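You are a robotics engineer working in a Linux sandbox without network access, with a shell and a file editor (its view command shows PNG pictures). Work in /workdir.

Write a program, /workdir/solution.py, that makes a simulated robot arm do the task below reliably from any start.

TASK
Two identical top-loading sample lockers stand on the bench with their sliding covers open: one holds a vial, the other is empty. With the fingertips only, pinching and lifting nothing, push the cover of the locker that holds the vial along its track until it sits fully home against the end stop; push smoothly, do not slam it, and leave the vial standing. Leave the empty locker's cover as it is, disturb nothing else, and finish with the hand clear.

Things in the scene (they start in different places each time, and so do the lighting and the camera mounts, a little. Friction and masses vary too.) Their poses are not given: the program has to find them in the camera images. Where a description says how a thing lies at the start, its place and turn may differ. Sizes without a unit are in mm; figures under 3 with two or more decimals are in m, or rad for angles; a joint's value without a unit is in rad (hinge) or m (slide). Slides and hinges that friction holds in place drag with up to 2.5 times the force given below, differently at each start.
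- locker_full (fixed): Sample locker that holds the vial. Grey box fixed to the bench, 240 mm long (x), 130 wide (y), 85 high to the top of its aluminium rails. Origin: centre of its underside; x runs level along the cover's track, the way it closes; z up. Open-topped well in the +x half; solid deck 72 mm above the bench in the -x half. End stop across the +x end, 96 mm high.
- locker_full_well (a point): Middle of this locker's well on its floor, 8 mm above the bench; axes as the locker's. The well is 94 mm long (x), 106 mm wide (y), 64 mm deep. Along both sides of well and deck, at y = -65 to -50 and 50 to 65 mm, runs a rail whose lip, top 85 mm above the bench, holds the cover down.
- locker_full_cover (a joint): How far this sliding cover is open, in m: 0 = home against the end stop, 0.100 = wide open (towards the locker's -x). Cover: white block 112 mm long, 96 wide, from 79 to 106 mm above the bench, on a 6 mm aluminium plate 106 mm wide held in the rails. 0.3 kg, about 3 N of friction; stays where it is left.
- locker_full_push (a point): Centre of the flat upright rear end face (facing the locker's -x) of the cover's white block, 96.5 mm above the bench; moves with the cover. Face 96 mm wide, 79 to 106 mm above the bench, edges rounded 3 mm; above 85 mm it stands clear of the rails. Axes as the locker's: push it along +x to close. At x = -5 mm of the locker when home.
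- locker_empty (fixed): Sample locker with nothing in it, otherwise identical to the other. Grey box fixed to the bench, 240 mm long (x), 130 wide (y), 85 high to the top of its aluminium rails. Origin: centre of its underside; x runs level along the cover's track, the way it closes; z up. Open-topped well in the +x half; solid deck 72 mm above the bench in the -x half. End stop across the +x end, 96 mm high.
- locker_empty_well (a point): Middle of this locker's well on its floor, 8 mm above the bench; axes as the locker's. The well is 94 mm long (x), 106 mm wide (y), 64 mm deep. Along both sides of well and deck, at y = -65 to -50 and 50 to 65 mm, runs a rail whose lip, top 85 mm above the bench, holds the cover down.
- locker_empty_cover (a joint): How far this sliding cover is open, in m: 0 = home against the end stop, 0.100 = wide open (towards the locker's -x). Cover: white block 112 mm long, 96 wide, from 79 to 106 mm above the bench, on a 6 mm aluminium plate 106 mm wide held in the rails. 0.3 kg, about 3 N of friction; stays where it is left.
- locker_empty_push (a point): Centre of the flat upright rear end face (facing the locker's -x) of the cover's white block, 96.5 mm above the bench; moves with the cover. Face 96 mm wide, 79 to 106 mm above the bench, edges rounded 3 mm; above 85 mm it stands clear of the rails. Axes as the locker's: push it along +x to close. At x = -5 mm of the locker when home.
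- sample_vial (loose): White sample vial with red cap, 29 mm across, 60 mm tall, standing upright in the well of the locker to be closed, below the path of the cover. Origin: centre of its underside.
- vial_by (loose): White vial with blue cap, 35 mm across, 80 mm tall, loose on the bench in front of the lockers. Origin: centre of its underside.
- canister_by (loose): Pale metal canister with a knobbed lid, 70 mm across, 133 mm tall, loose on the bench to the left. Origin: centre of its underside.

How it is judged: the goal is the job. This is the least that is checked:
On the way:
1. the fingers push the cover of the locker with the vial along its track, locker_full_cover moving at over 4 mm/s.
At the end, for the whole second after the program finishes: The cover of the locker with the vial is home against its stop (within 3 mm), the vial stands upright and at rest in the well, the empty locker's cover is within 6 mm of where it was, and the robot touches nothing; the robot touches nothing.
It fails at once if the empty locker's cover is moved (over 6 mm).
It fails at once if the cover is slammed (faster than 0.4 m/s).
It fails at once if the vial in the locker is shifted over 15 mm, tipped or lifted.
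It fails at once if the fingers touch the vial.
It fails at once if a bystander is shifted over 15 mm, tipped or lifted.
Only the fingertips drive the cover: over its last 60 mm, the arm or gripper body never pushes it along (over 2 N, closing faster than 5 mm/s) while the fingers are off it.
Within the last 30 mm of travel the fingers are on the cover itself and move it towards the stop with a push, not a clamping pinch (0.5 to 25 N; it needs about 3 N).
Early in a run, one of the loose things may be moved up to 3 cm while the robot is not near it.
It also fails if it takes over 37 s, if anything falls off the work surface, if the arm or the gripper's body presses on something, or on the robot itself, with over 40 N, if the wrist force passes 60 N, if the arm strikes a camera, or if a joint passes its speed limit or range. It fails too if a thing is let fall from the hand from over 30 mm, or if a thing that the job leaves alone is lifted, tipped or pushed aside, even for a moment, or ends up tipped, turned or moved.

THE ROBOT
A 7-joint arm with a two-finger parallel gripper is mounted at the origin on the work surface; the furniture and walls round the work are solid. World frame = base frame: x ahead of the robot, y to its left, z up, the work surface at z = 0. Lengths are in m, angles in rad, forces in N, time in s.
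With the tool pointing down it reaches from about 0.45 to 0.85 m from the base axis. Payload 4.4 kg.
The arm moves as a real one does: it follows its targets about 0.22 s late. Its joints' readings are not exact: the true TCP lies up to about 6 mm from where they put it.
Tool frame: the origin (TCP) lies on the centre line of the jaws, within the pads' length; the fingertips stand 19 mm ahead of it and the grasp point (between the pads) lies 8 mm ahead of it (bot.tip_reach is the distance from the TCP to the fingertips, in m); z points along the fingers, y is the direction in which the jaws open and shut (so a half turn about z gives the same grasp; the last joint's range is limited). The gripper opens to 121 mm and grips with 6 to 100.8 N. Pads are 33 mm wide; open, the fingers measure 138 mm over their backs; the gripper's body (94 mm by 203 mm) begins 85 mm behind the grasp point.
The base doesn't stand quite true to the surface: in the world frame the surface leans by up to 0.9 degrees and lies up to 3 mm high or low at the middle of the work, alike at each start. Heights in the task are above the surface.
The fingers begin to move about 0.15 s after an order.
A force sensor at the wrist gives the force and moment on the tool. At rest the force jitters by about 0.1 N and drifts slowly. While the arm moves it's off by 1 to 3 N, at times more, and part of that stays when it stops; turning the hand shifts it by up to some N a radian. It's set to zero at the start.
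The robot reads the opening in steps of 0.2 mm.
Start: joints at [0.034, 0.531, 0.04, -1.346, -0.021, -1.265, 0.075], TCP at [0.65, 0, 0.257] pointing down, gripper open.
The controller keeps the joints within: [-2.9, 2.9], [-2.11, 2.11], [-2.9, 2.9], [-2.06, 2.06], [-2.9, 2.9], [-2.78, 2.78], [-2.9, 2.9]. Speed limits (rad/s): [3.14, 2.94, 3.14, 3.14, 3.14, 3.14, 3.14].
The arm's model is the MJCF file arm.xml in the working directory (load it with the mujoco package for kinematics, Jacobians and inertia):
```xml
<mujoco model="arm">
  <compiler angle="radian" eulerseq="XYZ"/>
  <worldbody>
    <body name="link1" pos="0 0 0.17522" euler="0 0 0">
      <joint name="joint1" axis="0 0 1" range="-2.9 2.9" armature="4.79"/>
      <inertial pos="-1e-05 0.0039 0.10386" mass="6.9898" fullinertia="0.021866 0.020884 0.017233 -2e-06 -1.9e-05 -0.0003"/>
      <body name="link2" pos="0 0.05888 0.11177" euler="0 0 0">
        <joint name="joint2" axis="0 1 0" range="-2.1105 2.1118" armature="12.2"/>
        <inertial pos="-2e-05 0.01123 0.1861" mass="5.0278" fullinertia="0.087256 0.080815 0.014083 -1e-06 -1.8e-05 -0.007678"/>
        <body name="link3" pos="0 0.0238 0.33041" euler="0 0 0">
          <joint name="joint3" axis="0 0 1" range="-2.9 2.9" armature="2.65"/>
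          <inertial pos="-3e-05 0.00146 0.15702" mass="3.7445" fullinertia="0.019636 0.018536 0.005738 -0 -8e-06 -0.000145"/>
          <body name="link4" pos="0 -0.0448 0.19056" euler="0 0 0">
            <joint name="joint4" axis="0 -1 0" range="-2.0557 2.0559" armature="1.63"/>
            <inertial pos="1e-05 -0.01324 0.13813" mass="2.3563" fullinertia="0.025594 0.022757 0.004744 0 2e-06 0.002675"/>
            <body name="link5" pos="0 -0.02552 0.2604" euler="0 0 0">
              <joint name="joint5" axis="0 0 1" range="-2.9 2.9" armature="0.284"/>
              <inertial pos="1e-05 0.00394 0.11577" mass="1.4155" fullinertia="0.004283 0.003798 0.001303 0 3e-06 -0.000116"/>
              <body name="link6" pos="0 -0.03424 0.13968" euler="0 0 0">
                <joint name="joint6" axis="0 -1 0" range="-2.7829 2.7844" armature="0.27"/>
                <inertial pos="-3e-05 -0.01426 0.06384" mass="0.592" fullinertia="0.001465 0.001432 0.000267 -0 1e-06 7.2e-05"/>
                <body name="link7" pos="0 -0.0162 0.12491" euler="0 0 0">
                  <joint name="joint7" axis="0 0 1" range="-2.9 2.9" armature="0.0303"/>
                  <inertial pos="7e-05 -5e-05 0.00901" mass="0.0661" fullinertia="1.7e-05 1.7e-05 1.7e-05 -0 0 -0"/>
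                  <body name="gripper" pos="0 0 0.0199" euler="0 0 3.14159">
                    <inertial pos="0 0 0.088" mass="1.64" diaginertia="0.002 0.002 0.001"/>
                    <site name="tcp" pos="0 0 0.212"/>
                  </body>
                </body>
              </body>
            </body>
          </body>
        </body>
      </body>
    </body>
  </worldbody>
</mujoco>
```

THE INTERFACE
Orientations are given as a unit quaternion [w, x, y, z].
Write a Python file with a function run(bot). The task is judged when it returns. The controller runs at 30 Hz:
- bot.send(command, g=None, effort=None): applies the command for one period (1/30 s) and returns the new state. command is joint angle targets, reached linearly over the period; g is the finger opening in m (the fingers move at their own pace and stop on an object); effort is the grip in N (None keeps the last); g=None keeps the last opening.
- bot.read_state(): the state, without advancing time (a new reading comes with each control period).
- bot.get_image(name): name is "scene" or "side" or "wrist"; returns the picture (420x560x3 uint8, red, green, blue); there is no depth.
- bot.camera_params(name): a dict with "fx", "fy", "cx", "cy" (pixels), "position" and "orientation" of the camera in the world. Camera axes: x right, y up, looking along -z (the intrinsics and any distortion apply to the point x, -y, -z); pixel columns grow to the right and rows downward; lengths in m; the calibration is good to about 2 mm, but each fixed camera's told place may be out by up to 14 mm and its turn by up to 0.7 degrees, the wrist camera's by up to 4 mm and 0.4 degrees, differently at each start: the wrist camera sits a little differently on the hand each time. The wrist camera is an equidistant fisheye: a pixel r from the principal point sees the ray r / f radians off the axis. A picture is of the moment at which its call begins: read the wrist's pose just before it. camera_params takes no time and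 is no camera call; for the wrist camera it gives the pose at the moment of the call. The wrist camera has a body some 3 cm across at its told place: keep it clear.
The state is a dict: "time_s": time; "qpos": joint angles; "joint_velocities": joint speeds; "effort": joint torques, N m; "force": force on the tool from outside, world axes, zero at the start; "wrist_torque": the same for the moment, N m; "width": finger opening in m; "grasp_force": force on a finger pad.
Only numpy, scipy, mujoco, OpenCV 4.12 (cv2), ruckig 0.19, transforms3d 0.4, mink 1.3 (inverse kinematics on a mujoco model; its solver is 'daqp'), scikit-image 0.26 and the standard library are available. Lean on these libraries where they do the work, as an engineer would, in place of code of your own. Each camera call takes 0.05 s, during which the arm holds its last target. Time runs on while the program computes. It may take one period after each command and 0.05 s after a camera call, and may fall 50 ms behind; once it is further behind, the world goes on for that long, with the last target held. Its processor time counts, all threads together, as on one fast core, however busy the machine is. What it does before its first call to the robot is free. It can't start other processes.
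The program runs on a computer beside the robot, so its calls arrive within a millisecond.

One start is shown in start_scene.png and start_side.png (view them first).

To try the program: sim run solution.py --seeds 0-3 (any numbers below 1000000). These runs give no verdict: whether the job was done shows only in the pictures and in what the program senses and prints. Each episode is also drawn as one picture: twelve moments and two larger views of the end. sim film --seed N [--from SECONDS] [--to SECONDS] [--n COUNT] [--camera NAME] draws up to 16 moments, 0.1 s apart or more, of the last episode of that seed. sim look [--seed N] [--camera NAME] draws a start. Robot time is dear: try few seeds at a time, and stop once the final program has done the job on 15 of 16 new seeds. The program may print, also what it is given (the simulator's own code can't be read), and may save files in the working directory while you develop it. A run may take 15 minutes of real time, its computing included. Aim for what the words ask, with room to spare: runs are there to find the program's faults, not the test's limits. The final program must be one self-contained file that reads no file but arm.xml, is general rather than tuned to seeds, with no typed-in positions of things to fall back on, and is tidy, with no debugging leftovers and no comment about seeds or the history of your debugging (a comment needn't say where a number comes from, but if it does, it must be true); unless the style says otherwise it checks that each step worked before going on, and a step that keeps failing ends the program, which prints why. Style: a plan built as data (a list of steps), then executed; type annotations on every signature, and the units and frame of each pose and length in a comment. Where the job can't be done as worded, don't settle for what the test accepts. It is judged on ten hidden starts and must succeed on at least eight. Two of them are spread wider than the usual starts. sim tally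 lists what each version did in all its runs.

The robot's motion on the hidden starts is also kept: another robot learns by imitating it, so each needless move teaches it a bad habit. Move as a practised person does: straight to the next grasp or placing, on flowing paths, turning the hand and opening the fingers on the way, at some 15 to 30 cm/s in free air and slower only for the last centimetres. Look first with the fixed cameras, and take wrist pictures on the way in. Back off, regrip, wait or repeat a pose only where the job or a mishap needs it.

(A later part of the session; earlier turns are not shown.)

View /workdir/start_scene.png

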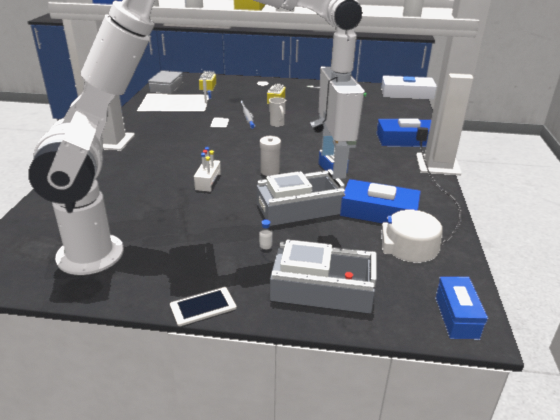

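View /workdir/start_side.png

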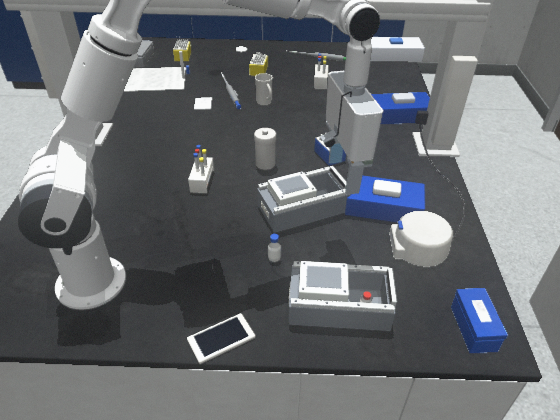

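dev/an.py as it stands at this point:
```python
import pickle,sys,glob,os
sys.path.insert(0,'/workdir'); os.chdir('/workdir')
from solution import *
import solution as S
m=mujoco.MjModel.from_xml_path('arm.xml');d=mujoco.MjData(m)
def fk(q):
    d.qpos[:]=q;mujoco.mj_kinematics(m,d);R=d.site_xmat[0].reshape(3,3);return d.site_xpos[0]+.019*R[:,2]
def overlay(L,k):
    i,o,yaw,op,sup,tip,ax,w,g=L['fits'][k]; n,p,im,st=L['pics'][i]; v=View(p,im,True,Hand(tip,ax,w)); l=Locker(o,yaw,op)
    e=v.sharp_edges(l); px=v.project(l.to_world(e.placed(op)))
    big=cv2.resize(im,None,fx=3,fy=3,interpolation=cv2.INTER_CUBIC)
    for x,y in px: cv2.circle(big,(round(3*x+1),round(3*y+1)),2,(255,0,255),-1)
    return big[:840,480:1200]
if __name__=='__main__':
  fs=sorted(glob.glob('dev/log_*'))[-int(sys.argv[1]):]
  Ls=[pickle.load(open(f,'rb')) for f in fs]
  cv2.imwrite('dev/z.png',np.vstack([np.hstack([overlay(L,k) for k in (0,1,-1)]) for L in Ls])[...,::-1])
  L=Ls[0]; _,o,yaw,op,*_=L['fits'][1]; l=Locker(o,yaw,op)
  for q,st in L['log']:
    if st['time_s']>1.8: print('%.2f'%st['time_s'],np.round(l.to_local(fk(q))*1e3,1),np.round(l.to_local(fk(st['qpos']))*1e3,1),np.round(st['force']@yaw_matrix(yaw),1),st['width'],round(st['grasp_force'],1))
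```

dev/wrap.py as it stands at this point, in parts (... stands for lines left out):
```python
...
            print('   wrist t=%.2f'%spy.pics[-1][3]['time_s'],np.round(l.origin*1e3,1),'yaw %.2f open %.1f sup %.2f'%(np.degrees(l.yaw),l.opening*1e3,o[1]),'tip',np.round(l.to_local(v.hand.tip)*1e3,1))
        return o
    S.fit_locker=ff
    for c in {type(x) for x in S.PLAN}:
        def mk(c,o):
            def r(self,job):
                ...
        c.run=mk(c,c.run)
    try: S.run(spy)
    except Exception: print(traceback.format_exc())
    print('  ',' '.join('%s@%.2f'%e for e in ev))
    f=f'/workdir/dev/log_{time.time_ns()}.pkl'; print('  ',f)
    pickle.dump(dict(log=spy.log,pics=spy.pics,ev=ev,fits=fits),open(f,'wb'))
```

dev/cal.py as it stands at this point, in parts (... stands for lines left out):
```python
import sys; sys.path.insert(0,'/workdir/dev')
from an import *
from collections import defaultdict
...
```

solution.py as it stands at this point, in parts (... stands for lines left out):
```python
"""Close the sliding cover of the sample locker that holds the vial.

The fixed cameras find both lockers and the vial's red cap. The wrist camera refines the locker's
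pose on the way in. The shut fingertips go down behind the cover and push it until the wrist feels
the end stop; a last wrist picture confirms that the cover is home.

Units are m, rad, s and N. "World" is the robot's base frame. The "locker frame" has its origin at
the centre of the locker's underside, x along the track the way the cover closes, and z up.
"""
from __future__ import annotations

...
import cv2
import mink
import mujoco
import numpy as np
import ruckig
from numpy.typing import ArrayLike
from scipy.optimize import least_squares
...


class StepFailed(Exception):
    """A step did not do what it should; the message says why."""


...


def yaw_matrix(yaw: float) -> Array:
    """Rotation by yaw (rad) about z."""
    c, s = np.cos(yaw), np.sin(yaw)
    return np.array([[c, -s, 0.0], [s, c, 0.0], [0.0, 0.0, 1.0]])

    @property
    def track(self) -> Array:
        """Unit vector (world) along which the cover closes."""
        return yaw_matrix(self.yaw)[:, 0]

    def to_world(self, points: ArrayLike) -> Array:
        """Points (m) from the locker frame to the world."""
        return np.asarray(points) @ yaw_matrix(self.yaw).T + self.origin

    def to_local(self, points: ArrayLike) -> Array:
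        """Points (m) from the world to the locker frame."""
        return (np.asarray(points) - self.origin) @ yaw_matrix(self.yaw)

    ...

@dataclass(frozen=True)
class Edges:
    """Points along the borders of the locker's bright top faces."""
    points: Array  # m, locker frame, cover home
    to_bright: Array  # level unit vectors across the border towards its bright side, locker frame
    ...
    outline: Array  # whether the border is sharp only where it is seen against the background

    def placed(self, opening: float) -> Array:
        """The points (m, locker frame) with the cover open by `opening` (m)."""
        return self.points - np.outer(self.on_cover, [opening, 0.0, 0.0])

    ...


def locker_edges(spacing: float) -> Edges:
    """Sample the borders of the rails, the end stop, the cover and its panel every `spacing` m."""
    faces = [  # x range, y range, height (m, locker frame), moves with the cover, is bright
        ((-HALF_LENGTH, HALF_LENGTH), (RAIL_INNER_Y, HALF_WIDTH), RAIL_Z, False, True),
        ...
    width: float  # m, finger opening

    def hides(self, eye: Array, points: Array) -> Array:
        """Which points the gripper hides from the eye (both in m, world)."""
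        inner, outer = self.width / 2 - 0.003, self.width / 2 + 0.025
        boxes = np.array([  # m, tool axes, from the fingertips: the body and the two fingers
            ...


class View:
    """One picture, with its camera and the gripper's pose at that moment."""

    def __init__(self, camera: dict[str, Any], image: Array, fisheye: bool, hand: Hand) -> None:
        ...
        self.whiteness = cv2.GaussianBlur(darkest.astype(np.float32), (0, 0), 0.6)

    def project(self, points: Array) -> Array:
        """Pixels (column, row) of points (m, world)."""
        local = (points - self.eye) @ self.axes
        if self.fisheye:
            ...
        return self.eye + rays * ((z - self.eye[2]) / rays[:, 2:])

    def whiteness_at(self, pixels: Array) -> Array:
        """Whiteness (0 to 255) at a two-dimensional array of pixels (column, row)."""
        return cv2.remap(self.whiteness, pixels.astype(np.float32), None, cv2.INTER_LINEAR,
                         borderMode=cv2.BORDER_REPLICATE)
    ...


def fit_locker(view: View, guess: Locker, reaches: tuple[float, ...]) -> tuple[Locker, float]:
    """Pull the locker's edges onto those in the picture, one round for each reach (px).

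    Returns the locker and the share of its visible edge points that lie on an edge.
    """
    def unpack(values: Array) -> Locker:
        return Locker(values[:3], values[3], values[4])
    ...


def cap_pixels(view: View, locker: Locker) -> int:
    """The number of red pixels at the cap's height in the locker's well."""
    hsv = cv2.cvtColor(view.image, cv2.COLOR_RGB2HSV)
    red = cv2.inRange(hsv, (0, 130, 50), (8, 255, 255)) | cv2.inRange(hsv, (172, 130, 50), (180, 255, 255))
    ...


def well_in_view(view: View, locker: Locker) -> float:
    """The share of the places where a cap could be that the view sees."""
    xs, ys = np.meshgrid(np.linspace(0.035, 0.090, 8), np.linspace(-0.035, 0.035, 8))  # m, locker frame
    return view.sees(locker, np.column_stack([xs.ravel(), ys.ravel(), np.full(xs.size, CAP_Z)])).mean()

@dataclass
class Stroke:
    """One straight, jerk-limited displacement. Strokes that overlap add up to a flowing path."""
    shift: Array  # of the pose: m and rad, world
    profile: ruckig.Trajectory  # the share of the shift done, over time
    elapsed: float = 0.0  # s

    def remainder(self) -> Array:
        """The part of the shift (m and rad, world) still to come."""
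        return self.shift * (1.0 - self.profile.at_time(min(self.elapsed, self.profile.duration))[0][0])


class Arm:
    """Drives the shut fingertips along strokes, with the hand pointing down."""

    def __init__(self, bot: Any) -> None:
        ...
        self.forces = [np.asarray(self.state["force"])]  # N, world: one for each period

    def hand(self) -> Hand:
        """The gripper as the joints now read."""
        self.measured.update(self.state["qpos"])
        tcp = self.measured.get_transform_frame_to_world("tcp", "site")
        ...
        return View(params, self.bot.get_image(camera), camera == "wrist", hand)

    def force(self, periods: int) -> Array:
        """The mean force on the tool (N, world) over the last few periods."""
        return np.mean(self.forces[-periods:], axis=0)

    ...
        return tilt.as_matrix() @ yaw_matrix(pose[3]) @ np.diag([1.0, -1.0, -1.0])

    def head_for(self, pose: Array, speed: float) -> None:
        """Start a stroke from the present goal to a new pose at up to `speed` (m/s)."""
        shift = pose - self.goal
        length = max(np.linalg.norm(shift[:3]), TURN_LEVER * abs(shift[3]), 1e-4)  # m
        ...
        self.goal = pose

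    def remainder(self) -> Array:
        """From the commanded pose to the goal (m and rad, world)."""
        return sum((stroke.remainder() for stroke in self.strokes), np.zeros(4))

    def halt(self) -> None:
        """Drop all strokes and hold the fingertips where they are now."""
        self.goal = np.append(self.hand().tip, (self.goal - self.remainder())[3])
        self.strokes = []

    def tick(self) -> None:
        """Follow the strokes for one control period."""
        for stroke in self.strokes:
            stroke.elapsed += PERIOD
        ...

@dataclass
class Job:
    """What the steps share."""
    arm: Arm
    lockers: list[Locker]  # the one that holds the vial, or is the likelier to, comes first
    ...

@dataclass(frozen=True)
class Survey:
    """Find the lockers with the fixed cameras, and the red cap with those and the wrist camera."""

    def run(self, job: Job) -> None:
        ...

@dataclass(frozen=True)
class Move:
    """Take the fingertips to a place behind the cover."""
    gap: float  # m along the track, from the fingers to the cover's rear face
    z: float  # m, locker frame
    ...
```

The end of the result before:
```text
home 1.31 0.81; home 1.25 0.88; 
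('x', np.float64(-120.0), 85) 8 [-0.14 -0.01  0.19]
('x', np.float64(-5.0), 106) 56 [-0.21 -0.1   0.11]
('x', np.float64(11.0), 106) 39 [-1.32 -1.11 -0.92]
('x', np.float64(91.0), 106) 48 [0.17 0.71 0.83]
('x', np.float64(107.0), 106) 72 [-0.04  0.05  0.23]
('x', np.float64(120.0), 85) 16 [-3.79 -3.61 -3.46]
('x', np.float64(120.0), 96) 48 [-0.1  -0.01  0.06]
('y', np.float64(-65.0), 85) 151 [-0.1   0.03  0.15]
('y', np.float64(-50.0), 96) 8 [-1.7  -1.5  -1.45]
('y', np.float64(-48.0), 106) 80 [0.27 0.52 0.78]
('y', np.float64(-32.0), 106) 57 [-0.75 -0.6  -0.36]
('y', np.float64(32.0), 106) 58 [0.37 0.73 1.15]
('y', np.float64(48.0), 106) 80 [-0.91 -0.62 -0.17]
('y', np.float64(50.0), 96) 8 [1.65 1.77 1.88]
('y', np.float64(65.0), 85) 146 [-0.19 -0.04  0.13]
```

```bash
cd /workdir; cat > solution.py <<'E'
"""Close the sliding cover of the sample locker that holds the vial.

The fixed cameras find the lockers and the vial's red cap. The wrist camera refines the locker's
pose on the way in. The shut fingertips go down behind the cover and push it until the wrist feels
the end stop; a last wrist picture confirms that the cover is home.

Units are m, rad, s and N. "World" is the robot's base frame. The "locker frame" has its origin at
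the centre of the locker's underside, x along the track the way the cover closes, and z up.
"""
from __future__ import annotations

from dataclasses import dataclass, field, replace
from typing import Any, Protocol

import cv2
import mink
import mujoco
import numpy as np
import ruckig
from numpy.typing import ArrayLike
from scipy.optimize import least_squares
from scipy.spatial.transform import Rotation
from transforms3d.quaternions import quat2mat

Array = np.ndarray


class StepFailed(Exception):
    """A step did not do what it should; the message says why."""


# --------------------------------------------------------------------------------------------------
# The locker
# --------------------------------------------------------------------------------------------------
# Lengths in m, locker frame; those of the cover with the cover home.
HALF_LENGTH, HALF_WIDTH, DECK_Z = 0.120, 0.065, 0.072
RAIL_X, RAIL_INNER_Y, RAIL_Z = (-0.118, 0.118), 0.050, 0.085
STOP_X, STOP_HALF_WIDTH, STOP_Z = (0.109, 0.121), 0.052, 0.096
FACE_X, COVER_FRONT_X, COVER_HALF_WIDTH, COVER_Z = -0.005, 0.107, 0.048, 0.106
PANEL_X, PANEL_HALF_WIDTH = (0.010, 0.092), 0.033  # the grey panel in the cover's top
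WELL_X, WELL_HALF_WIDTH = (0.013, 0.107), 0.053
CAP_Z = 0.066  # the red cap of a vial standing in the well


def yaw_matrix(yaw: float) -> Array:
    """Rotation by yaw (rad) about z."""
    c, s = np.cos(yaw), np.sin(yaw)
    return np.array([[c, -s, 0.0], [s, c, 0.0], [0.0, 0.0, 1.0]])


def blocked(eye: Array, points: Array, boxes: Array) -> Array:
    """Which points the boxes [lower corner, upper corner] hide from the eye (m, all in one frame)."""
    margin = 0.0005  # m, keeps a box from hiding its own edges
    rays = (points - eye)[:, None, :] + 1e-12
    low, high = (boxes[:, 0] + margin - eye) / rays, (boxes[:, 1] - margin - eye) / rays
    enter, leave = np.minimum(low, high).max(axis=2), np.maximum(low, high).min(axis=2)
    return ((enter < leave) & (enter < 1.0) & (leave > 0.0)).any(axis=1)


@dataclass(frozen=True)
class Edges:
    """Points along the borders of the locker's bright top faces."""
    points: Array  # m, locker frame, cover home
    to_bright: Array  # level unit vectors across the border towards its bright side, locker frame
    on_cover: Array  # whether the point moves with the cover
    outline: Array  # whether the border is sharp only on the far side, against the background

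    def placed(self, opening: float) -> Array:
        """The points (m, locker frame) with the cover open by `opening` (m)."""
        return self.points - np.outer(self.on_cover, [opening, 0.0, 0.0])

    def subset(self, keep: Array) -> Edges:
        return Edges(self.points[keep], self.to_bright[keep], self.on_cover[keep], self.outline[keep])


def locker_edges(spacing: float) -> Edges:
    """Sample the borders of the rails, the end stop, the cover and its panel every `spacing` m."""
    faces = [  # x range, y range, height (m, locker frame), moves with the cover, is bright
        (RAIL_X, (RAIL_INNER_Y, HALF_WIDTH), RAIL_Z, False, True),
        (RAIL_X, (-HALF_WIDTH, -RAIL_INNER_Y), RAIL_Z, False, True),
        (STOP_X, (-STOP_HALF_WIDTH, STOP_HALF_WIDTH), STOP_Z, False, True),
        ((FACE_X, COVER_FRONT_X), (-COVER_HALF_WIDTH, COVER_HALF_WIDTH), COVER_Z, True, True),
        (PANEL_X, (-PANEL_HALF_WIDTH, PANEL_HALF_WIDTH), COVER_Z, True, False)]
    rows = []
    for (x0, x1), (y0, y1), z, on_cover, bright in faces:
        corners = np.array([[x0, y0, z], [x1, y0, z], [x1, y1, z], [x0, y1, z]])
        for start, end in zip(corners, np.roll(corners, -1, axis=0)):
            length = np.linalg.norm(end - start)
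            inward = np.cross([0.0, 0.0, 1.0], end - start) / length
            for point in np.linspace(start, end, max(2, round(length / spacing)) + 2)[1:-1]:
                rows.append((point, inward if bright else -inward, on_cover, bright))
    return Edges(*(np.array(column) for column in zip(*rows)))


EDGES = locker_edges(spacing=0.008)


@dataclass(frozen=True)
class Locker:
    origin: Array  # m, world
    yaw: float  # rad, about world z
    opening: float  # m along the track, 0 = cover home

    @property
    def track(self) -> Array:
        """Unit vector (world) along which the cover closes."""
        return yaw_matrix(self.yaw)[:, 0]

    def to_world(self, points: ArrayLike) -> Array:
        """Points (m) from the locker frame to the world."""
        return np.asarray(points) @ yaw_matrix(self.yaw).T + self.origin

    def to_local(self, points: ArrayLike) -> Array:
        """Points (m) from the world to the locker frame."""
        return (np.asarray(points) - self.origin) @ yaw_matrix(self.yaw)

    def hides(self, eye: Array, points: Array) -> Array:
        """Which points (m, locker frame) the cover, sides or end stop hide from the eye (m, world)."""
        boxes = np.array([  # m, locker frame
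            [[FACE_X - self.opening, -COVER_HALF_WIDTH, DECK_Z],
             [COVER_FRONT_X - self.opening, COVER_HALF_WIDTH, COVER_Z]],
            [[RAIL_X[0], RAIL_INNER_Y, 0.0], [RAIL_X[1], HALF_WIDTH, RAIL_Z]],
            [[RAIL_X[0], -HALF_WIDTH, 0.0], [RAIL_X[1], -RAIL_INNER_Y, RAIL_Z]],
            [[STOP_X[0], -STOP_HALF_WIDTH, 0.0], [STOP_X[1], STOP_HALF_WIDTH, STOP_Z]]])
        return blocked(self.to_local(eye), points, boxes)

    def sharp_edges(self, eye: Array) -> Edges:
        """The edge points that show as a step in brightness to the eye (m, world)."""
        points = EDGES.placed(self.opening)
        far_side = np.sum((self.to_local(eye) - points) * EDGES.to_bright, axis=1) > 0.0
        return EDGES.subset((far_side | ~EDGES.outline) & ~self.hides(eye, points))


# --------------------------------------------------------------------------------------------------
# Seeing
# --------------------------------------------------------------------------------------------------
MIN_EDGE_POINTS = 30
MIN_SUPPORT = 0.65  # share of the edge points in view that a good fit puts on edges in the picture
MIN_CAP_PIXELS = 4


@dataclass(frozen=True)
class Hand:
    """Where the gripper is."""
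    tip: Array  # m, world: midway between the fingertips
    axes: Array  # the tool's axes as columns, world
    width: float  # m, finger opening

    def hides(self, eye: Array, points: Array) -> Array:
        """Which points the gripper hides from the eye (both in m, world)."""
        inner, outer = self.width / 2 - 0.003, self.width / 2 + 0.025  # m
        boxes = np.array([  # m, tool axes, from the fingertips: the body and the two fingers
            [[-0.050, -0.105, -0.220], [0.024, 0.105, -0.093]],
            [[-0.019, inner, -0.096], [0.019, outer, 0.003]],
            [[-0.019, -outer, -0.096], [0.019, -inner, 0.003]]])
        return blocked((eye - self.tip) @ self.axes, (points - self.tip) @ self.axes, boxes)


class View:
    """One picture, with its camera and the gripper's pose at that moment."""

    def __init__(self, camera: dict[str, Any], image: Array, fisheye: bool, hand: Hand) -> None:
        self.eye = np.asarray(camera["position"])  # m, world
        self.axes = quat2mat(camera["orientation"]) * [1.0, -1.0, -1.0]  # right, down, ahead; world
        self.focal = np.array([camera["fx"], camera["fy"]])  # px
        self.centre = np.array([camera["cx"], camera["cy"]])  # px
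        self.image, self.fisheye, self.hand = image, fisheye, hand
        # A pixel's darkest channel sets white apart from both dark and coloured things.
        darkest = np.minimum(np.minimum(image[..., 0], image[..., 1]), image[..., 2])
        self.whiteness = cv2.GaussianBlur(darkest.astype(np.float32), (0, 0), 0.6)

    def project(self, points: Array) -> Array:
        """Pixels (column, row) of points (m, world)."""
        local = (points - self.eye) @ self.axes
        if self.fisheye:
            radius = np.hypot(local[..., 0], local[..., 1]) + 1e-12
            scale = np.arctan2(radius, local[..., 2]) / radius
        else:
            scale = 1.0 / local[..., 2]
        return local[..., :2] * scale[..., None] * self.focal + self.centre

    def unproject(self, pixels: Array, z: float) -> Array:
        """The points (m, world) at height z (m, world) that the pixels (column, row) see."""
        flat = (pixels - self.centre) / self.focal
        if self.fisheye:
            angle = np.linalg.norm(flat, axis=1, keepdims=True) + 1e-12
            flat = flat * np.tan(angle) / angle
        rays = np.column_stack([flat, np.ones(len(flat))]) @ self.axes.T
        return self.eye + rays * ((z - self.eye[2]) / rays[:, 2:])

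    def whiteness_at(self, pixels: Array) -> Array:
        """Whiteness (0 to 255) at a two-dimensional array of pixels (column, row)."""
        return cv2.remap(self.whiteness, pixels.astype(np.float32), None, cv2.INTER_LINEAR,
                         borderMode=cv2.BORDER_REPLICATE)

    def slopes(self, grid: Array, blur: float) -> Array:
        """Direction of rising whiteness over a level grid of points (m, world), along the grid's axes.

        The vectors are about 1 long on any clear edge, lit or in shadow. `blur` is in grid cells.
        """
        plan_view = cv2.GaussianBlur(np.log(self.whiteness_at(self.project(grid)) + 30.0), (0, 0), blur)
        slope = np.dstack(np.gradient(plan_view)[::-1])
        return slope / (np.linalg.norm(slope, axis=2, keepdims=True) + 0.06 / blur)

    def covers(self, points: Array) -> Array:
        """Which points (m, world) are in the picture and not behind the gripper."""
        pixels = self.project(points)
        inside = ((pixels > 4) & (pixels < np.array(self.image.shape[1::-1]) - 5)).all(axis=1)
        return inside & ~self.hand.hides(self.eye, points)

    def sharp_edges(self, locker: Locker) -> Edges:
        """The locker's edge points that this picture should show."""
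        edges = locker.sharp_edges(self.eye)
        return edges.subset(self.covers(locker.to_world(edges.placed(locker.opening))))


def level_grid(xs: Array, ys: Array, z: float) -> Array:
    """Points with a row for each y and a column for each x, at height z (m, in the frame given)."""
    return np.stack(np.broadcast_arrays(*np.meshgrid(xs, ys), z), axis=-1)


def match_edges(slopes: Array, spots: Array, to_bright: Array, reach: tuple[int, int]) -> Array:
    """Slide edge points over the slopes and sum their agreement.

    `spots` (x, y) are in grid cells from the template's middle, which extends `reach` (x, y) cells.
    """
    at = np.round(spots).astype(int) + reach
    kernel = np.zeros((2 * reach[1] + 1, 2 * reach[0] + 1, 2), np.float32)
    inside = ((at >= 0) & (at < kernel.shape[1::-1])).all(axis=1)
    np.add.at(kernel, (at[inside, 1], at[inside, 0]), to_bright[inside, :2])
    return cv2.matchTemplate(slopes, kernel, cv2.TM_CCORR)


def score_workspace(view: View) -> tuple[Array, Array, Array, Array]:
    """Try an open locker at every place and turn in the arm's workspace.

    Returns the places (m, world) and, for each, the best score, its yaw (rad) and its opening (m).
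    """
    cell, reach, slack = 0.005, 32, 8  # m; cells round the template; cells for the cover's travel
    xs, ys = np.arange(0.12, 1.06, cell), np.arange(-0.66, 0.66, cell)  # m, world
    layers = [(on_cover, z, view.slopes(level_grid(xs, ys, z), blur=0.6))
              for on_cover, z in ((False, RAIL_Z), (True, COVER_Z))]
    places = level_grid(xs, ys, 0.0)[reach + slack:-reach - slack, reach + slack:-reach - slack]
    rows, columns = places.shape[:2]
    best, yaws, openings = np.zeros((3, rows, columns))
    for yaw in np.radians(np.arange(-75, 76, 5)):
        template = Locker(np.array([xs.mean(), ys.mean(), 0.0]), yaw, opening=0.085)
        edges = template.sharp_edges(view.eye)
        scores = []
        for on_cover, z, slopes in layers:
            part = edges.subset(edges.on_cover == on_cover)
            spots = view.unproject(view.project(template.to_world(part.placed(template.opening))), z)
            scores.append(match_edges(slopes, (spots - template.origin)[:, :2] / cell,
                                      part.to_bright @ yaw_matrix(yaw).T, (reach, reach)) / len(edges.points))
        for opening in np.arange(0.050, 0.101, cell):
            dx, dy = slack + np.round((template.opening - opening) * template.track[:2] / cell).astype(int)
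            total = scores[0][slack:-slack, slack:-slack] + scores[1][dy:dy + rows, dx:dx + columns]
            better = total > best
            best[better], yaws[better], openings[better] = total[better], yaw, opening
    return places, best, yaws, openings


def measure_edges(view: View, locker: Locker, edges: Edges, reach: float) -> tuple[Edges, Array, Array]:
    """Look within `reach` px across each edge for a step in brightness.

    Returns the edge points for which there is one, its pixels and the edges' normals in the picture.
    """
    points = edges.placed(locker.opening)
    pixels = view.project(locker.to_world(points))
    along = view.project(locker.to_world(points + 0.001 * np.cross([0, 0, 1], edges.to_bright))) - pixels
    normals = np.column_stack([-along[:, 1], along[:, 0]]) / np.linalg.norm(along, axis=1, keepdims=True)
    step = 0.5  # px
    offsets = np.arange(-reach - step, reach + 1.5 * step, step)
    rise = np.gradient(view.whiteness_at(pixels[:, None] + offsets[:, None] * normals[:, None]), step, axis=1)
    peaks = (rise[:, 1:-1] >= rise[:, :-2]) & (rise[:, 1:-1] > rise[:, 2:]) & (rise[:, 1:-1] > 4.0)
    merit = peaks * np.sqrt(np.abs(rise[:, 1:-1])) * np.exp(-0.5 * (offsets[1:-1] / reach) ** 2)
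    found = np.flatnonzero(peaks.any(axis=1))
    index = merit[found].argmax(axis=1) + 1
    before, at, after = (rise[found, index + k] for k in (-1, 0, 1))
    shift = offsets[index] + step * 0.5 * (before - after) / (before - 2.0 * at + after)
    return edges.subset(found), pixels[found] + shift[:, None] * normals[found], normals[found]


def fit_locker(view: View, guess: Locker, reaches: tuple[float, ...]) -> tuple[Locker, float]:
    """Pull the locker's edges onto those in the picture, one round for each reach (px).

    Returns the locker and the share of its edge points in view that lie on an edge.
    """
    def unpack(values: Array) -> Locker:
        return Locker(values[:3], values[3], values[4])

    def gaps(values: Array) -> Array:
        locker = unpack(values)
        return np.sum((view.project(locker.to_world(edges.placed(locker.opening))) - pixels) * normals, axis=1)

    def misfit(values: Array) -> Array:
        return np.concatenate([gaps(values), (values - prior) / spread])

    fitted = prior = np.array([*guess.origin, guess.yaw, guess.opening])
    # m, m, m, rad, m; only the wrist camera is near enough to tell the height from the size.
    spread = np.array([0.03, 0.03, 0.005 if view.fisheye else 0.0001, 0.1, 0.02])
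    for reach in reaches:
        sought = view.sharp_edges(unpack(fitted))
        if len(sought.points) < MIN_EDGE_POINTS:
            return guess, 0.0
        edges, pixels, normals = measure_edges(view, unpack(fitted), sought, reach)
        fitted = least_squares(misfit, fitted, loss="cauchy", f_scale=reach / 4, x_scale=spread, max_nfev=6).x
    return unpack(fitted), np.count_nonzero(np.abs(gaps(fitted)) < 1.2) / len(sought.points)


def find_lockers(view: View) -> list[Locker]:
    """The lockers (two at most) in a fixed camera's picture."""
    places, scores, yaws, openings = score_workspace(view)
    found: list[Locker] = []
    for _ in range(6):
        peak = np.unravel_index(scores.argmax(), scores.shape)
        locker, support = fit_locker(view, Locker(places[peak], yaws[peak], openings[peak]), (3.0, 2.0, 2.0))
        scores[np.linalg.norm(places - places[peak], axis=2) < 0.03] = 0.0
        if support >= MIN_SUPPORT:
            found.append(locker)
            apart = np.abs(locker.to_local(places))  # m; lockers cannot overlap
            scores[(apart[..., 0] < 1.7 * HALF_LENGTH) & (apart[..., 1] < 2.0 * HALF_WIDTH)] = 0.0
        if len(found) == 2:
            break
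    return found


def align_locker(view: View, guess: Locker) -> Locker:
    """Shift the guess by up to 48 mm along each level axis to where its edges match best."""
    cell, reach, span = 0.0015, (90, 50), 32  # m; cells round the template; cells of shift
    xs, ys = (cell * np.arange(-half - span, half + span + 1) for half in reach)  # m, locker frame
    slopes = view.slopes(guess.to_world(level_grid(xs, ys, RAIL_Z)), blur=1.2)
    edges = view.sharp_edges(guess)
    pixels = view.project(guess.to_world(edges.placed(guess.opening)))
    spots = guess.to_local(view.unproject(pixels, guess.origin[2] + RAIL_Z))
    shift = np.array(cv2.minMaxLoc(match_edges(slopes, spots[:, :2] / cell, edges.to_bright, reach))[3]) - span
    return replace(guess, origin=guess.to_world([*(cell * shift), 0.0]))


def cap_pixels(view: View, locker: Locker) -> int:
    """The number of red pixels at the cap's height in the locker's well."""
    hsv = cv2.cvtColor(view.image, cv2.COLOR_RGB2HSV)
    red = cv2.inRange(hsv, (0, 130, 50), (8, 255, 255)) | cv2.inRange(hsv, (172, 130, 50), (180, 255, 255))
    x, y, _ = locker.to_local(view.unproject(np.argwhere(red)[:, ::-1], locker.origin[2] + CAP_Z)).T
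    return np.count_nonzero((x > WELL_X[0]) & (x < WELL_X[1]) & (np.abs(y) < WELL_HALF_WIDTH + 0.01))


def well_in_view(view: View, locker: Locker) -> float:
    """The share of the places where a cap could be that the view sees."""
    places = level_grid(np.linspace(0.03, 0.09, 8), np.linspace(-0.035, 0.035, 8), CAP_Z)  # m, locker frame
    places = places.reshape(-1, 3)
    return np.mean(view.covers(locker.to_world(places)) & ~locker.hides(view.eye, places))


# --------------------------------------------------------------------------------------------------
# Moving
# --------------------------------------------------------------------------------------------------
# A "pose" is [x, y, z, yaw]: the point midway between the fingertips (m, world) and the hand's
# turn about the vertical (rad; 0 = wrist camera towards world +x, jaws opening along y).
PERIOD = 1.0 / 30.0  # s
ACCELERATION, JERK = 0.8, 5.0  # m/s^2, m/s^3
TURN_LEVER = 0.25  # m/rad: a turn of the hand takes as long as a move of this length
TCP_TO_WRIST = 0.357  # m along the tool's z
MIN_WRIST_RADIUS = 0.475  # m from the base axis; nearer in, the elbow comes close to its limit
MAX_JOINT_SPEED = 1.8  # rad/s
GRIP = 10.0  # N, holds the fingers shut


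@dataclass
class Stroke:
    """One straight, jerk-limited displacement. Strokes that overlap add up to a flowing path."""
    shift: Array  # of the pose: m and rad, world
    profile: ruckig.Trajectory  # the share of the shift done, over time
    elapsed: float = 0.0  # s

    def remainder(self) -> Array:
        """The part of the shift (m and rad, world) still to come."""
        return self.shift * (1.0 - self.profile.at_time(self.elapsed)[0][0])


class Arm:
    """Drives the shut fingertips along strokes, with the hand pointing down."""

    def __init__(self, bot: Any) -> None:
        model = mujoco.MjModel.from_xml_path("arm.xml")
        self.commanded, self.measured = mink.Configuration(model), mink.Configuration(model)
        self.tcp_task = mink.FrameTask("tcp", "site", position_cost=1.0, orientation_cost=0.5)
        self.elbow_task = mink.PostureTask(model, cost=[0.0, 0.0, 0.02, 0.0, 0.0, 0.0, 0.0])
        self.limits = [mink.ConfigurationLimit(model, min_distance_from_limits=0.03)]
        self.bot = bot
        self.state = bot.read_state()
        self.commanded.update(self.state["qpos"])
        self.elbow_task.set_target(self.state["qpos"])
        hand = self.hand()
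        self.goal = np.append(hand.tip, np.arctan2(hand.axes[1, 0], hand.axes[0, 0]))  # pose
        self.strokes: list[Stroke] = []
        self.tips = [hand.tip]  # m, world: as measured in each period
        self.forces = [np.asarray(self.state["force"])]  # N, world: as measured in each period

    def hand(self) -> Hand:
        """The gripper as the joints now read."""
        self.measured.update(self.state["qpos"])
        tcp = self.measured.get_transform_frame_to_world("tcp", "site")
        axes = tcp.rotation().as_matrix()
        return Hand(tcp.translation() + self.bot.tip_reach * axes[:, 2], axes, self.state["width"])

    def view(self, camera: str) -> View:
        self.state = self.bot.read_state()
        hand, params = self.hand(), self.bot.camera_params(camera)
        return View(params, self.bot.get_image(camera), camera == "wrist", hand)

    def force(self, periods: int) -> Array:
        """The mean force on the tool (N, world) over the last few periods."""
        return np.mean(self.forces[-periods:], axis=0)

    def axes_at(self, pose: Array) -> Array:
        """The tool's axes (world) for a pose: straight down, but pointing inwards near the base."""
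        radius, easing = np.hypot(*pose[:2]), 0.01  # m
        shortfall = easing * np.logaddexp(0.0, (MIN_WRIST_RADIUS - radius) / easing)  # m
        lean = np.arcsin(shortfall / (TCP_TO_WRIST + self.bot.tip_reach))  # rad
        tilt = Rotation.from_rotvec(lean * np.array([-pose[1], pose[0], 0.0]) / radius)
        return tilt.as_matrix() @ yaw_matrix(pose[3]) @ np.diag([1.0, -1.0, -1.0])

    def head_for(self, pose: Array, speed: float) -> None:
        """Start a stroke from the present goal to a new pose at up to `speed` (m/s)."""
        shift = pose - self.goal
        length = max(np.linalg.norm(shift[:3]), TURN_LEVER * abs(shift[3]), 1e-4)  # m
        request = ruckig.InputParameter(1)
        request.current_position, request.target_position = [0.0], [1.0]
        request.max_velocity = [speed / length]
        request.max_acceleration, request.max_jerk = [ACCELERATION / length], [JERK / length]
        profile = ruckig.Trajectory(1)
        ruckig.Ruckig(1).calculate(request, profile)
        self.strokes.append(Stroke(shift, profile))
        self.goal = pose

    def remainder(self) -> Array:
        """From the commanded pose to the goal (m and rad, world)."""
        return sum((stroke.remainder() for stroke in self.strokes), np.zeros(4))

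    def halt(self) -> None:
        """Drop all strokes and hold the fingertips where they are now."""
        self.goal = np.append(self.tips[-1], (self.goal - self.remainder())[3])
        self.strokes = []

    def tick(self) -> None:
        """Follow the strokes for one control period."""
        for stroke in self.strokes:
            stroke.elapsed += PERIOD
        self.strokes = [stroke for stroke in self.strokes if stroke.elapsed < stroke.profile.duration]
        pose = self.goal - self.remainder()
        axes = self.axes_at(pose)
        self.tcp_task.set_target(mink.SE3.from_rotation_and_translation(
            mink.SO3.from_matrix(axes), pose[:3] - self.bot.tip_reach * axes[:, 2]))
        before = self.commanded.q
        for _ in range(3):
            velocity = mink.solve_ik(self.commanded, [self.tcp_task, self.elbow_task], PERIOD, "daqp",
                                     damping=1e-6, limits=self.limits)
            self.commanded.integrate_inplace(velocity, PERIOD)
        change = self.commanded.q - before
        self.commanded.update(before + change / max(1.0, np.abs(change).max() / (MAX_JOINT_SPEED * PERIOD)))
        self.state = self.bot.send(self.commanded.q, g=0.0, effort=GRIP)
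        self.tips.append(self.hand().tip)
        self.forces.append(np.asarray(self.state["force"]))

    def follow(self, blend: float, max_force: float = 12.0) -> None:
        """Go on until the command is within `blend` (m) of the goal.

        Halts and fails if the force on the tool grows by `max_force` (N).
        """
        rest = self.force(5)
        while self.strokes and np.linalg.norm(self.remainder()[:3]) >= blend:
            self.tick()
            force = self.force(2)
            if np.linalg.norm(force - rest) > max_force and np.linalg.norm(force) > np.linalg.norm(rest):
                self.halt()
                raise StepFailed(f"the hand met over {max_force:.0f} N on its way")


# --------------------------------------------------------------------------------------------------
# The steps
# --------------------------------------------------------------------------------------------------
PAD_HALF_WIDTH = 0.0165  # m, from the fingers' centre line to the edge that pushes
PUSH_Z, HOVER_Z = 0.090, 0.160  # m, locker frame: the fingertips' height to push and to travel
MAX_FRICTION = 7.5  # N, the most that the cover drags with
MAX_PUSH = 20.0  # N


@dataclass
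class Job:
    """What the steps share."""
    arm: Arm
    lockers: list[Locker] = field(default_factory=list)  # the likeliest to hold the vial first
    vial_seen: bool = False

    @property
    def locker(self) -> Locker:
        """The locker to close."""
        return self.lockers[0]

    @locker.setter
    def locker(self, locker: Locker) -> None:
        self.lockers[0] = locker

    def pose_behind_cover(self, opening: float, gap: float, z: float) -> Array:
        """The pose `gap` behind the cover when it is open by `opening`, at height z (m, locker frame)."""
        pose = np.append(self.locker.to_world([FACE_X - opening - gap - PAD_HALF_WIDTH, 0.0, z]), self.locker.yaw)
        # Fingers that lean over the cover meet its top edge first.
        overhang = -self.arm.axes_at(pose)[:, 2] @ self.locker.track * (COVER_Z - PUSH_Z)  # m
        pose[:3] -= max(overhang, 0.0) * self.locker.track
        return pose


class Step(Protocol):
    def run(self, job: Job) -> None:
        """Do the step, or raise StepFailed."""


@dataclass(frozen=True)
class Survey:
    """Find the lockers with the fixed cameras, and the red cap with those and the wrist camera."""
    same_locker: float  # m: sightings nearer to each other than this are of one locker

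    def run(self, job: Job) -> None:
        side, scene, wrist = (job.arm.view(name) for name in ("side", "scene", "wrist"))
        groups: list[list[tuple[View, Locker]]] = []
        for view in (side, scene):
            for locker in find_lockers(view):
                near = [group for group in groups
                        if np.linalg.norm(group[0][1].origin - locker.origin) < self.same_locker]
                if near:
                    near[0].append((view, locker))
                else:
                    groups.append([(view, locker)])
        if not groups:
            raise StepFailed("the fixed cameras show no locker")
        ranked = []
        for group in groups:
            locker = Locker(*(np.mean([getattr(seen, name) for _, seen in group], axis=0)
                              for name in ("origin", "yaw", "opening")))
            group.append((wrist, locker))
            red = sum(cap_pixels(view, seen) for view, seen in group)
            unseen = 1.0 - max(well_in_view(view, seen) for view, seen in group)
            ranked.append((red if red >= MIN_CAP_PIXELS else 0, unseen, locker))
        ranked.sort(key=lambda entry: entry[:2], reverse=True)
        job.lockers = [locker for _, _, locker in ranked]
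        job.vial_seen = ranked[0][0] > 0


@dataclass(frozen=True)
class FindHiddenVial:
    """If no camera has seen the vial yet, pass over the wells with the wrist camera."""
    tip: tuple[float, float, float]  # m, locker frame: puts the wrist camera over the well
    speed: float  # m/s
    blend: float  # m short of that place at which the picture is taken

    def run(self, job: Job) -> None:
        while not job.vial_seen:
            if not job.lockers:
                raise StepFailed("no well shows a red cap")
            job.arm.head_for(np.append(job.locker.to_world(self.tip), job.locker.yaw), self.speed)
            job.arm.follow(self.blend)
            view = job.arm.view("wrist")
            job.vial_seen = cap_pixels(view, align_locker(view, job.locker)) >= MIN_CAP_PIXELS
            if not job.vial_seen:
                job.lockers.pop(0)


@dataclass(frozen=True)
class Move:
    """Take the fingertips to a place behind the cover."""
    gap: float  # m along the track, from the fingers to the cover's rear face
    z: float  # m, locker frame
    speed: float  # m/s
    blend: float  # m short of the place at which the next step begins

    def run(self, job: Job) -> None:
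        job.arm.head_for(job.pose_behind_cover(job.locker.opening, self.gap, self.z), self.speed)
        job.arm.follow(self.blend)


@dataclass(frozen=True)
class Look:
    """Measure the locker and its cover with the wrist camera, on the move."""
    coarse: bool  # whether the locker may be some centimetres from where it is thought to be

    def run(self, job: Job) -> None:
        view = job.arm.view("wrist")
        guess = align_locker(view, job.locker) if self.coarse else job.locker
        locker, support = fit_locker(view, guess, (12.0, 6.0, 3.0, 2.0))
        if support < MIN_SUPPORT:
            raise StepFailed(f"the wrist picture matches only {support:.0%} of the locker's edges")
        job.locker = locker


@dataclass(frozen=True)
class Push:
    """Slide the cover along its track, then ease it on until it stalls against the end stop."""
    speed: float  # m/s
    creep_speed: float  # m/s
    creep: float  # m before the expected home from which the cover creeps
    overrun: float  # m past the expected home that the command may go
    stop_force: float  # N above the cover's friction that mean the end stop

    def run(self, job: Job) -> None:
        arm, locker = job.arm, job.locker
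        rest = arm.force(5)
        try:
            arm.head_for(job.pose_behind_cover(0.0, max(min(self.creep, locker.opening), 0.0), PUSH_Z), self.speed)
            arm.follow(blend=0.001, max_force=MAX_PUSH)
            sliding = locker.opening > 4 * self.creep  # long enough to have felt the friction
            friction = (rest - arm.force(6)) @ locker.track if sliding else MAX_FRICTION  # N
            arm.head_for(job.pose_behind_cover(0.0, -self.overrun, PUSH_Z), self.creep_speed)
            while not self.stalled(arm, locker.track, rest - arm.force(1), friction):
                if not arm.strokes:
                    raise StepFailed("the end stop was not felt")
                arm.tick()
        finally:
            arm.halt()
            to_go = (job.pose_behind_cover(0.0, 0.0, PUSH_Z) - arm.goal)[:3] @ locker.track  # m
            job.locker = replace(locker, opening=min(max(to_go, 0.0), locker.opening))

    def stalled(self, arm: Arm, track: Array, push: Array, friction: float) -> bool:
        """Whether the fingers stand still although their push (N, world) beats the friction (N)."""
        speed = (arm.tips[-1] - arm.tips[-3]) @ track / (2 * PERIOD)  # m/s
        pressing = push @ track > friction + self.stop_force
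        return (pressing and speed < self.creep_speed / 3) or np.linalg.norm(push) > MAX_PUSH


@dataclass(frozen=True)
class ConfirmHome:
    """Check the cover's opening as last seen."""
    tolerance: float  # m

    def run(self, job: Job) -> None:
        if job.locker.opening > self.tolerance:
            raise StepFailed(f"the cover is still {1000 * job.locker.opening:.1f} mm open")


@dataclass(frozen=True)
class Withdraw:
    """After a mishap, back off along the track and rise clear."""
    back: float  # m along the track
    z: float  # m, locker frame
    speed: float  # m/s

    def run(self, job: Job) -> None:
        pose = job.arm.goal - np.append(self.back * job.locker.track, 0.0)
        pose[2] = max(pose[2], job.locker.origin[2] + self.z)
        job.arm.head_for(pose, self.speed)
        job.arm.follow(blend=0.0, max_force=MAX_PUSH)


# --------------------------------------------------------------------------------------------------
# The plan
# --------------------------------------------------------------------------------------------------
@dataclass(frozen=True)
class Stage:
    name: str
    steps: list[Step]
    recovery: list[Step]  # done after a failed attempt
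    attempts: int


GAP = 0.012  # m along the track, left between the fingers and the cover on the way down and up

PLAN = [
    Stage("find the locker with the vial", attempts=2, recovery=[], steps=[
        Survey(same_locker=0.09),
        FindHiddenVial(tip=(0.0, 0.0, 0.20), speed=0.28, blend=0.02)]),
    Stage("close its cover", attempts=3, recovery=[Withdraw(back=0.01, z=0.19, speed=0.15)], steps=[
        Move(GAP, HOVER_Z, speed=0.28, blend=0.03),
        Look(coarse=True),
        Move(GAP, HOVER_Z, speed=0.20, blend=0.025),
        Move(GAP, PUSH_Z, speed=0.15, blend=0.03),
        Look(coarse=False),
        Move(GAP, PUSH_Z, speed=0.15, blend=0.002),
        Push(speed=0.08, creep_speed=0.012, creep=0.008, overrun=0.014, stop_force=3.0),
        Move(GAP, PUSH_Z, speed=0.15, blend=0.008),
        Move(GAP, HOVER_Z, speed=0.20, blend=0.0),
        Look(coarse=False),
        ConfirmHome(tolerance=0.0015)]),
]


def attempt(steps: list[Step], job: Job) -> bool:
    """Do the steps in turn. Returns whether all worked, and prints why if one did not."""
    for step in steps:
        try:
            step.run(job)
        except StepFailed as failure:
            print(f"{type(step).__name__} failed: {failure}")
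            return False
    return True


def execute(stage: Stage, job: Job) -> bool:
    """Try the stage until it works, its attempts are used up or its recovery fails."""
    for _ in range(stage.attempts):
        if attempt(stage.steps, job):
            return True
        if not attempt(stage.recovery, job):
            break
    return False


def run(bot: Any) -> None:
    cv2.setNumThreads(1)
    job = Job(Arm(bot))
    for stage in PLAN:
        if not execute(stage, job):
            print(f"Giving up: could not {stage.name}.")
            return
    print("The cover is home.")
E
python - <<'E'
s=open('/workdir/dev/wrap.py').read()
s=s.replace("{type(x) for x in S.PLAN}","{type(x) for g in S.PLAN for x in g.steps+g.recovery}").replace("import numpy as np","import numpy as np\nnp.set_printoptions(suppress=True)")
s=s.replace("print('  ',' '.join('%s@%.2f'%e for e in ev))","print('  ',' '.join('%s@%.1f'%(e[0][:4],e[1]) for e in ev))")
open('/workdir/dev/wrap.py','w').write(s)
E
cat > dev/t3.py <<'E'
import sys; sys.path.insert(0,'/workdir/dev')
from an import *
import time
D=[pickle.load(open(f'dev/s{i}.pkl','rb')) for i in range(16)]
hand=Hand(np.array([.65,0,.238]),np.diag([1.,-1,-1]),.121)
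for i,d in enumerate(D):
  out=[]
  for n in('side','scene'):
    v=View(*d[n],False,hand); f=find_lockers(v)
    places,scores,yaws,ops=score_workspace(v)
    for l in f:
        ap=np.abs(l.to_local(places)); scores[(ap[...,0]<1.7*.12)&(ap[...,1]<.13)]=0
    fs=[]
    for _ in range(6):
        p=np.unravel_index(scores.argmax(),scores.shape); fs.append(fit_locker(v,Locker(places[p],yaws[p],ops[p]),(3,2,2))[1]); scores[np.linalg.norm(places-places[p],axis=2)<.03]=0
    out.append((len(f),[round(fit_locker(v,l,(2,))[1],2) for l in f],'false',round(max(fs),2)))
  print(i,*[str(o).replace('np.float64','') for o in out])
E
python dev/t3.py; python dev/cal.py 2>&1 | head -1
```

```text
0 (2, [(0.98), (0.8)], 'false', (0.39)) (2, [(0.98), (0.77)], 'false', (0.36))
1 (2, [(0.94), (0.98)], 'false', (0.28)) (2, [(0.99), (0.97)], 'false', (0.31))
2 (2, [(1.0), (0.93)], 'false', (0.36)) (2, [(0.96), (0.96)], 'false', (0.31))
3 (2, [(0.9), (0.87)], 'false', (0.36)) (2, [(0.85), (0.91)], 'false', (0.3))
4 (2, [(0.99), (0.95)], 'false', (0.35)) (2, [(0.97), (0.97)], 'false', (0.33))
5 (2, [(0.98), (1.0)], 'false', (0.38)) (2, [(0.98), (0.99)], 'false', (0.31))
6 (2, [(1.0), (0.98)], 'false', (0.37)) (2, [(1.0), (0.95)], 'false', (0.31))
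7 (2, [(0.99), (0.97)], 'false', (0.36)) (2, [(1.0), (0.97)], 'false', (0.28))
8 (2, [(0.99), (0.98)], 'false', (0.34)) (2, [(0.98), (0.97)], 'false', (0.3))
9 (2, [(0.99), (0.94)], 'false', (0.38)) (2, [(0.99), (1.0)], 'false', (0.36))
10 (2, [(1.0), (0.83)], 'false', (0.31)) (2, [(1.0), (0.84)], 'false', (0.27))
11 (2, [(0.87), (0.89)], 'false', (0.29)) (2, [(0.86), (0.83)], 'false', (0.33))
12 (2, [(1.0), (1.0)], 'false', (0.33)) (2, [(0.91), (0.95)], 'false', (0.34))
13 (2, [(1.0), (0.96)], 'false', (0.37)) (2, [(0.94), (0.98)], 'false', (0.29))
14 (2, [(1.0), (0.84)], 'false', (0.34)) (2, [(1.0), (0.84)], 'false', (0.38))
15 (2, [(0.99), (0.92)], 'false', (0.35)) (2, [(1.0), (0.98)], 'false', (0.29))
Traceback (most recent call last):
```

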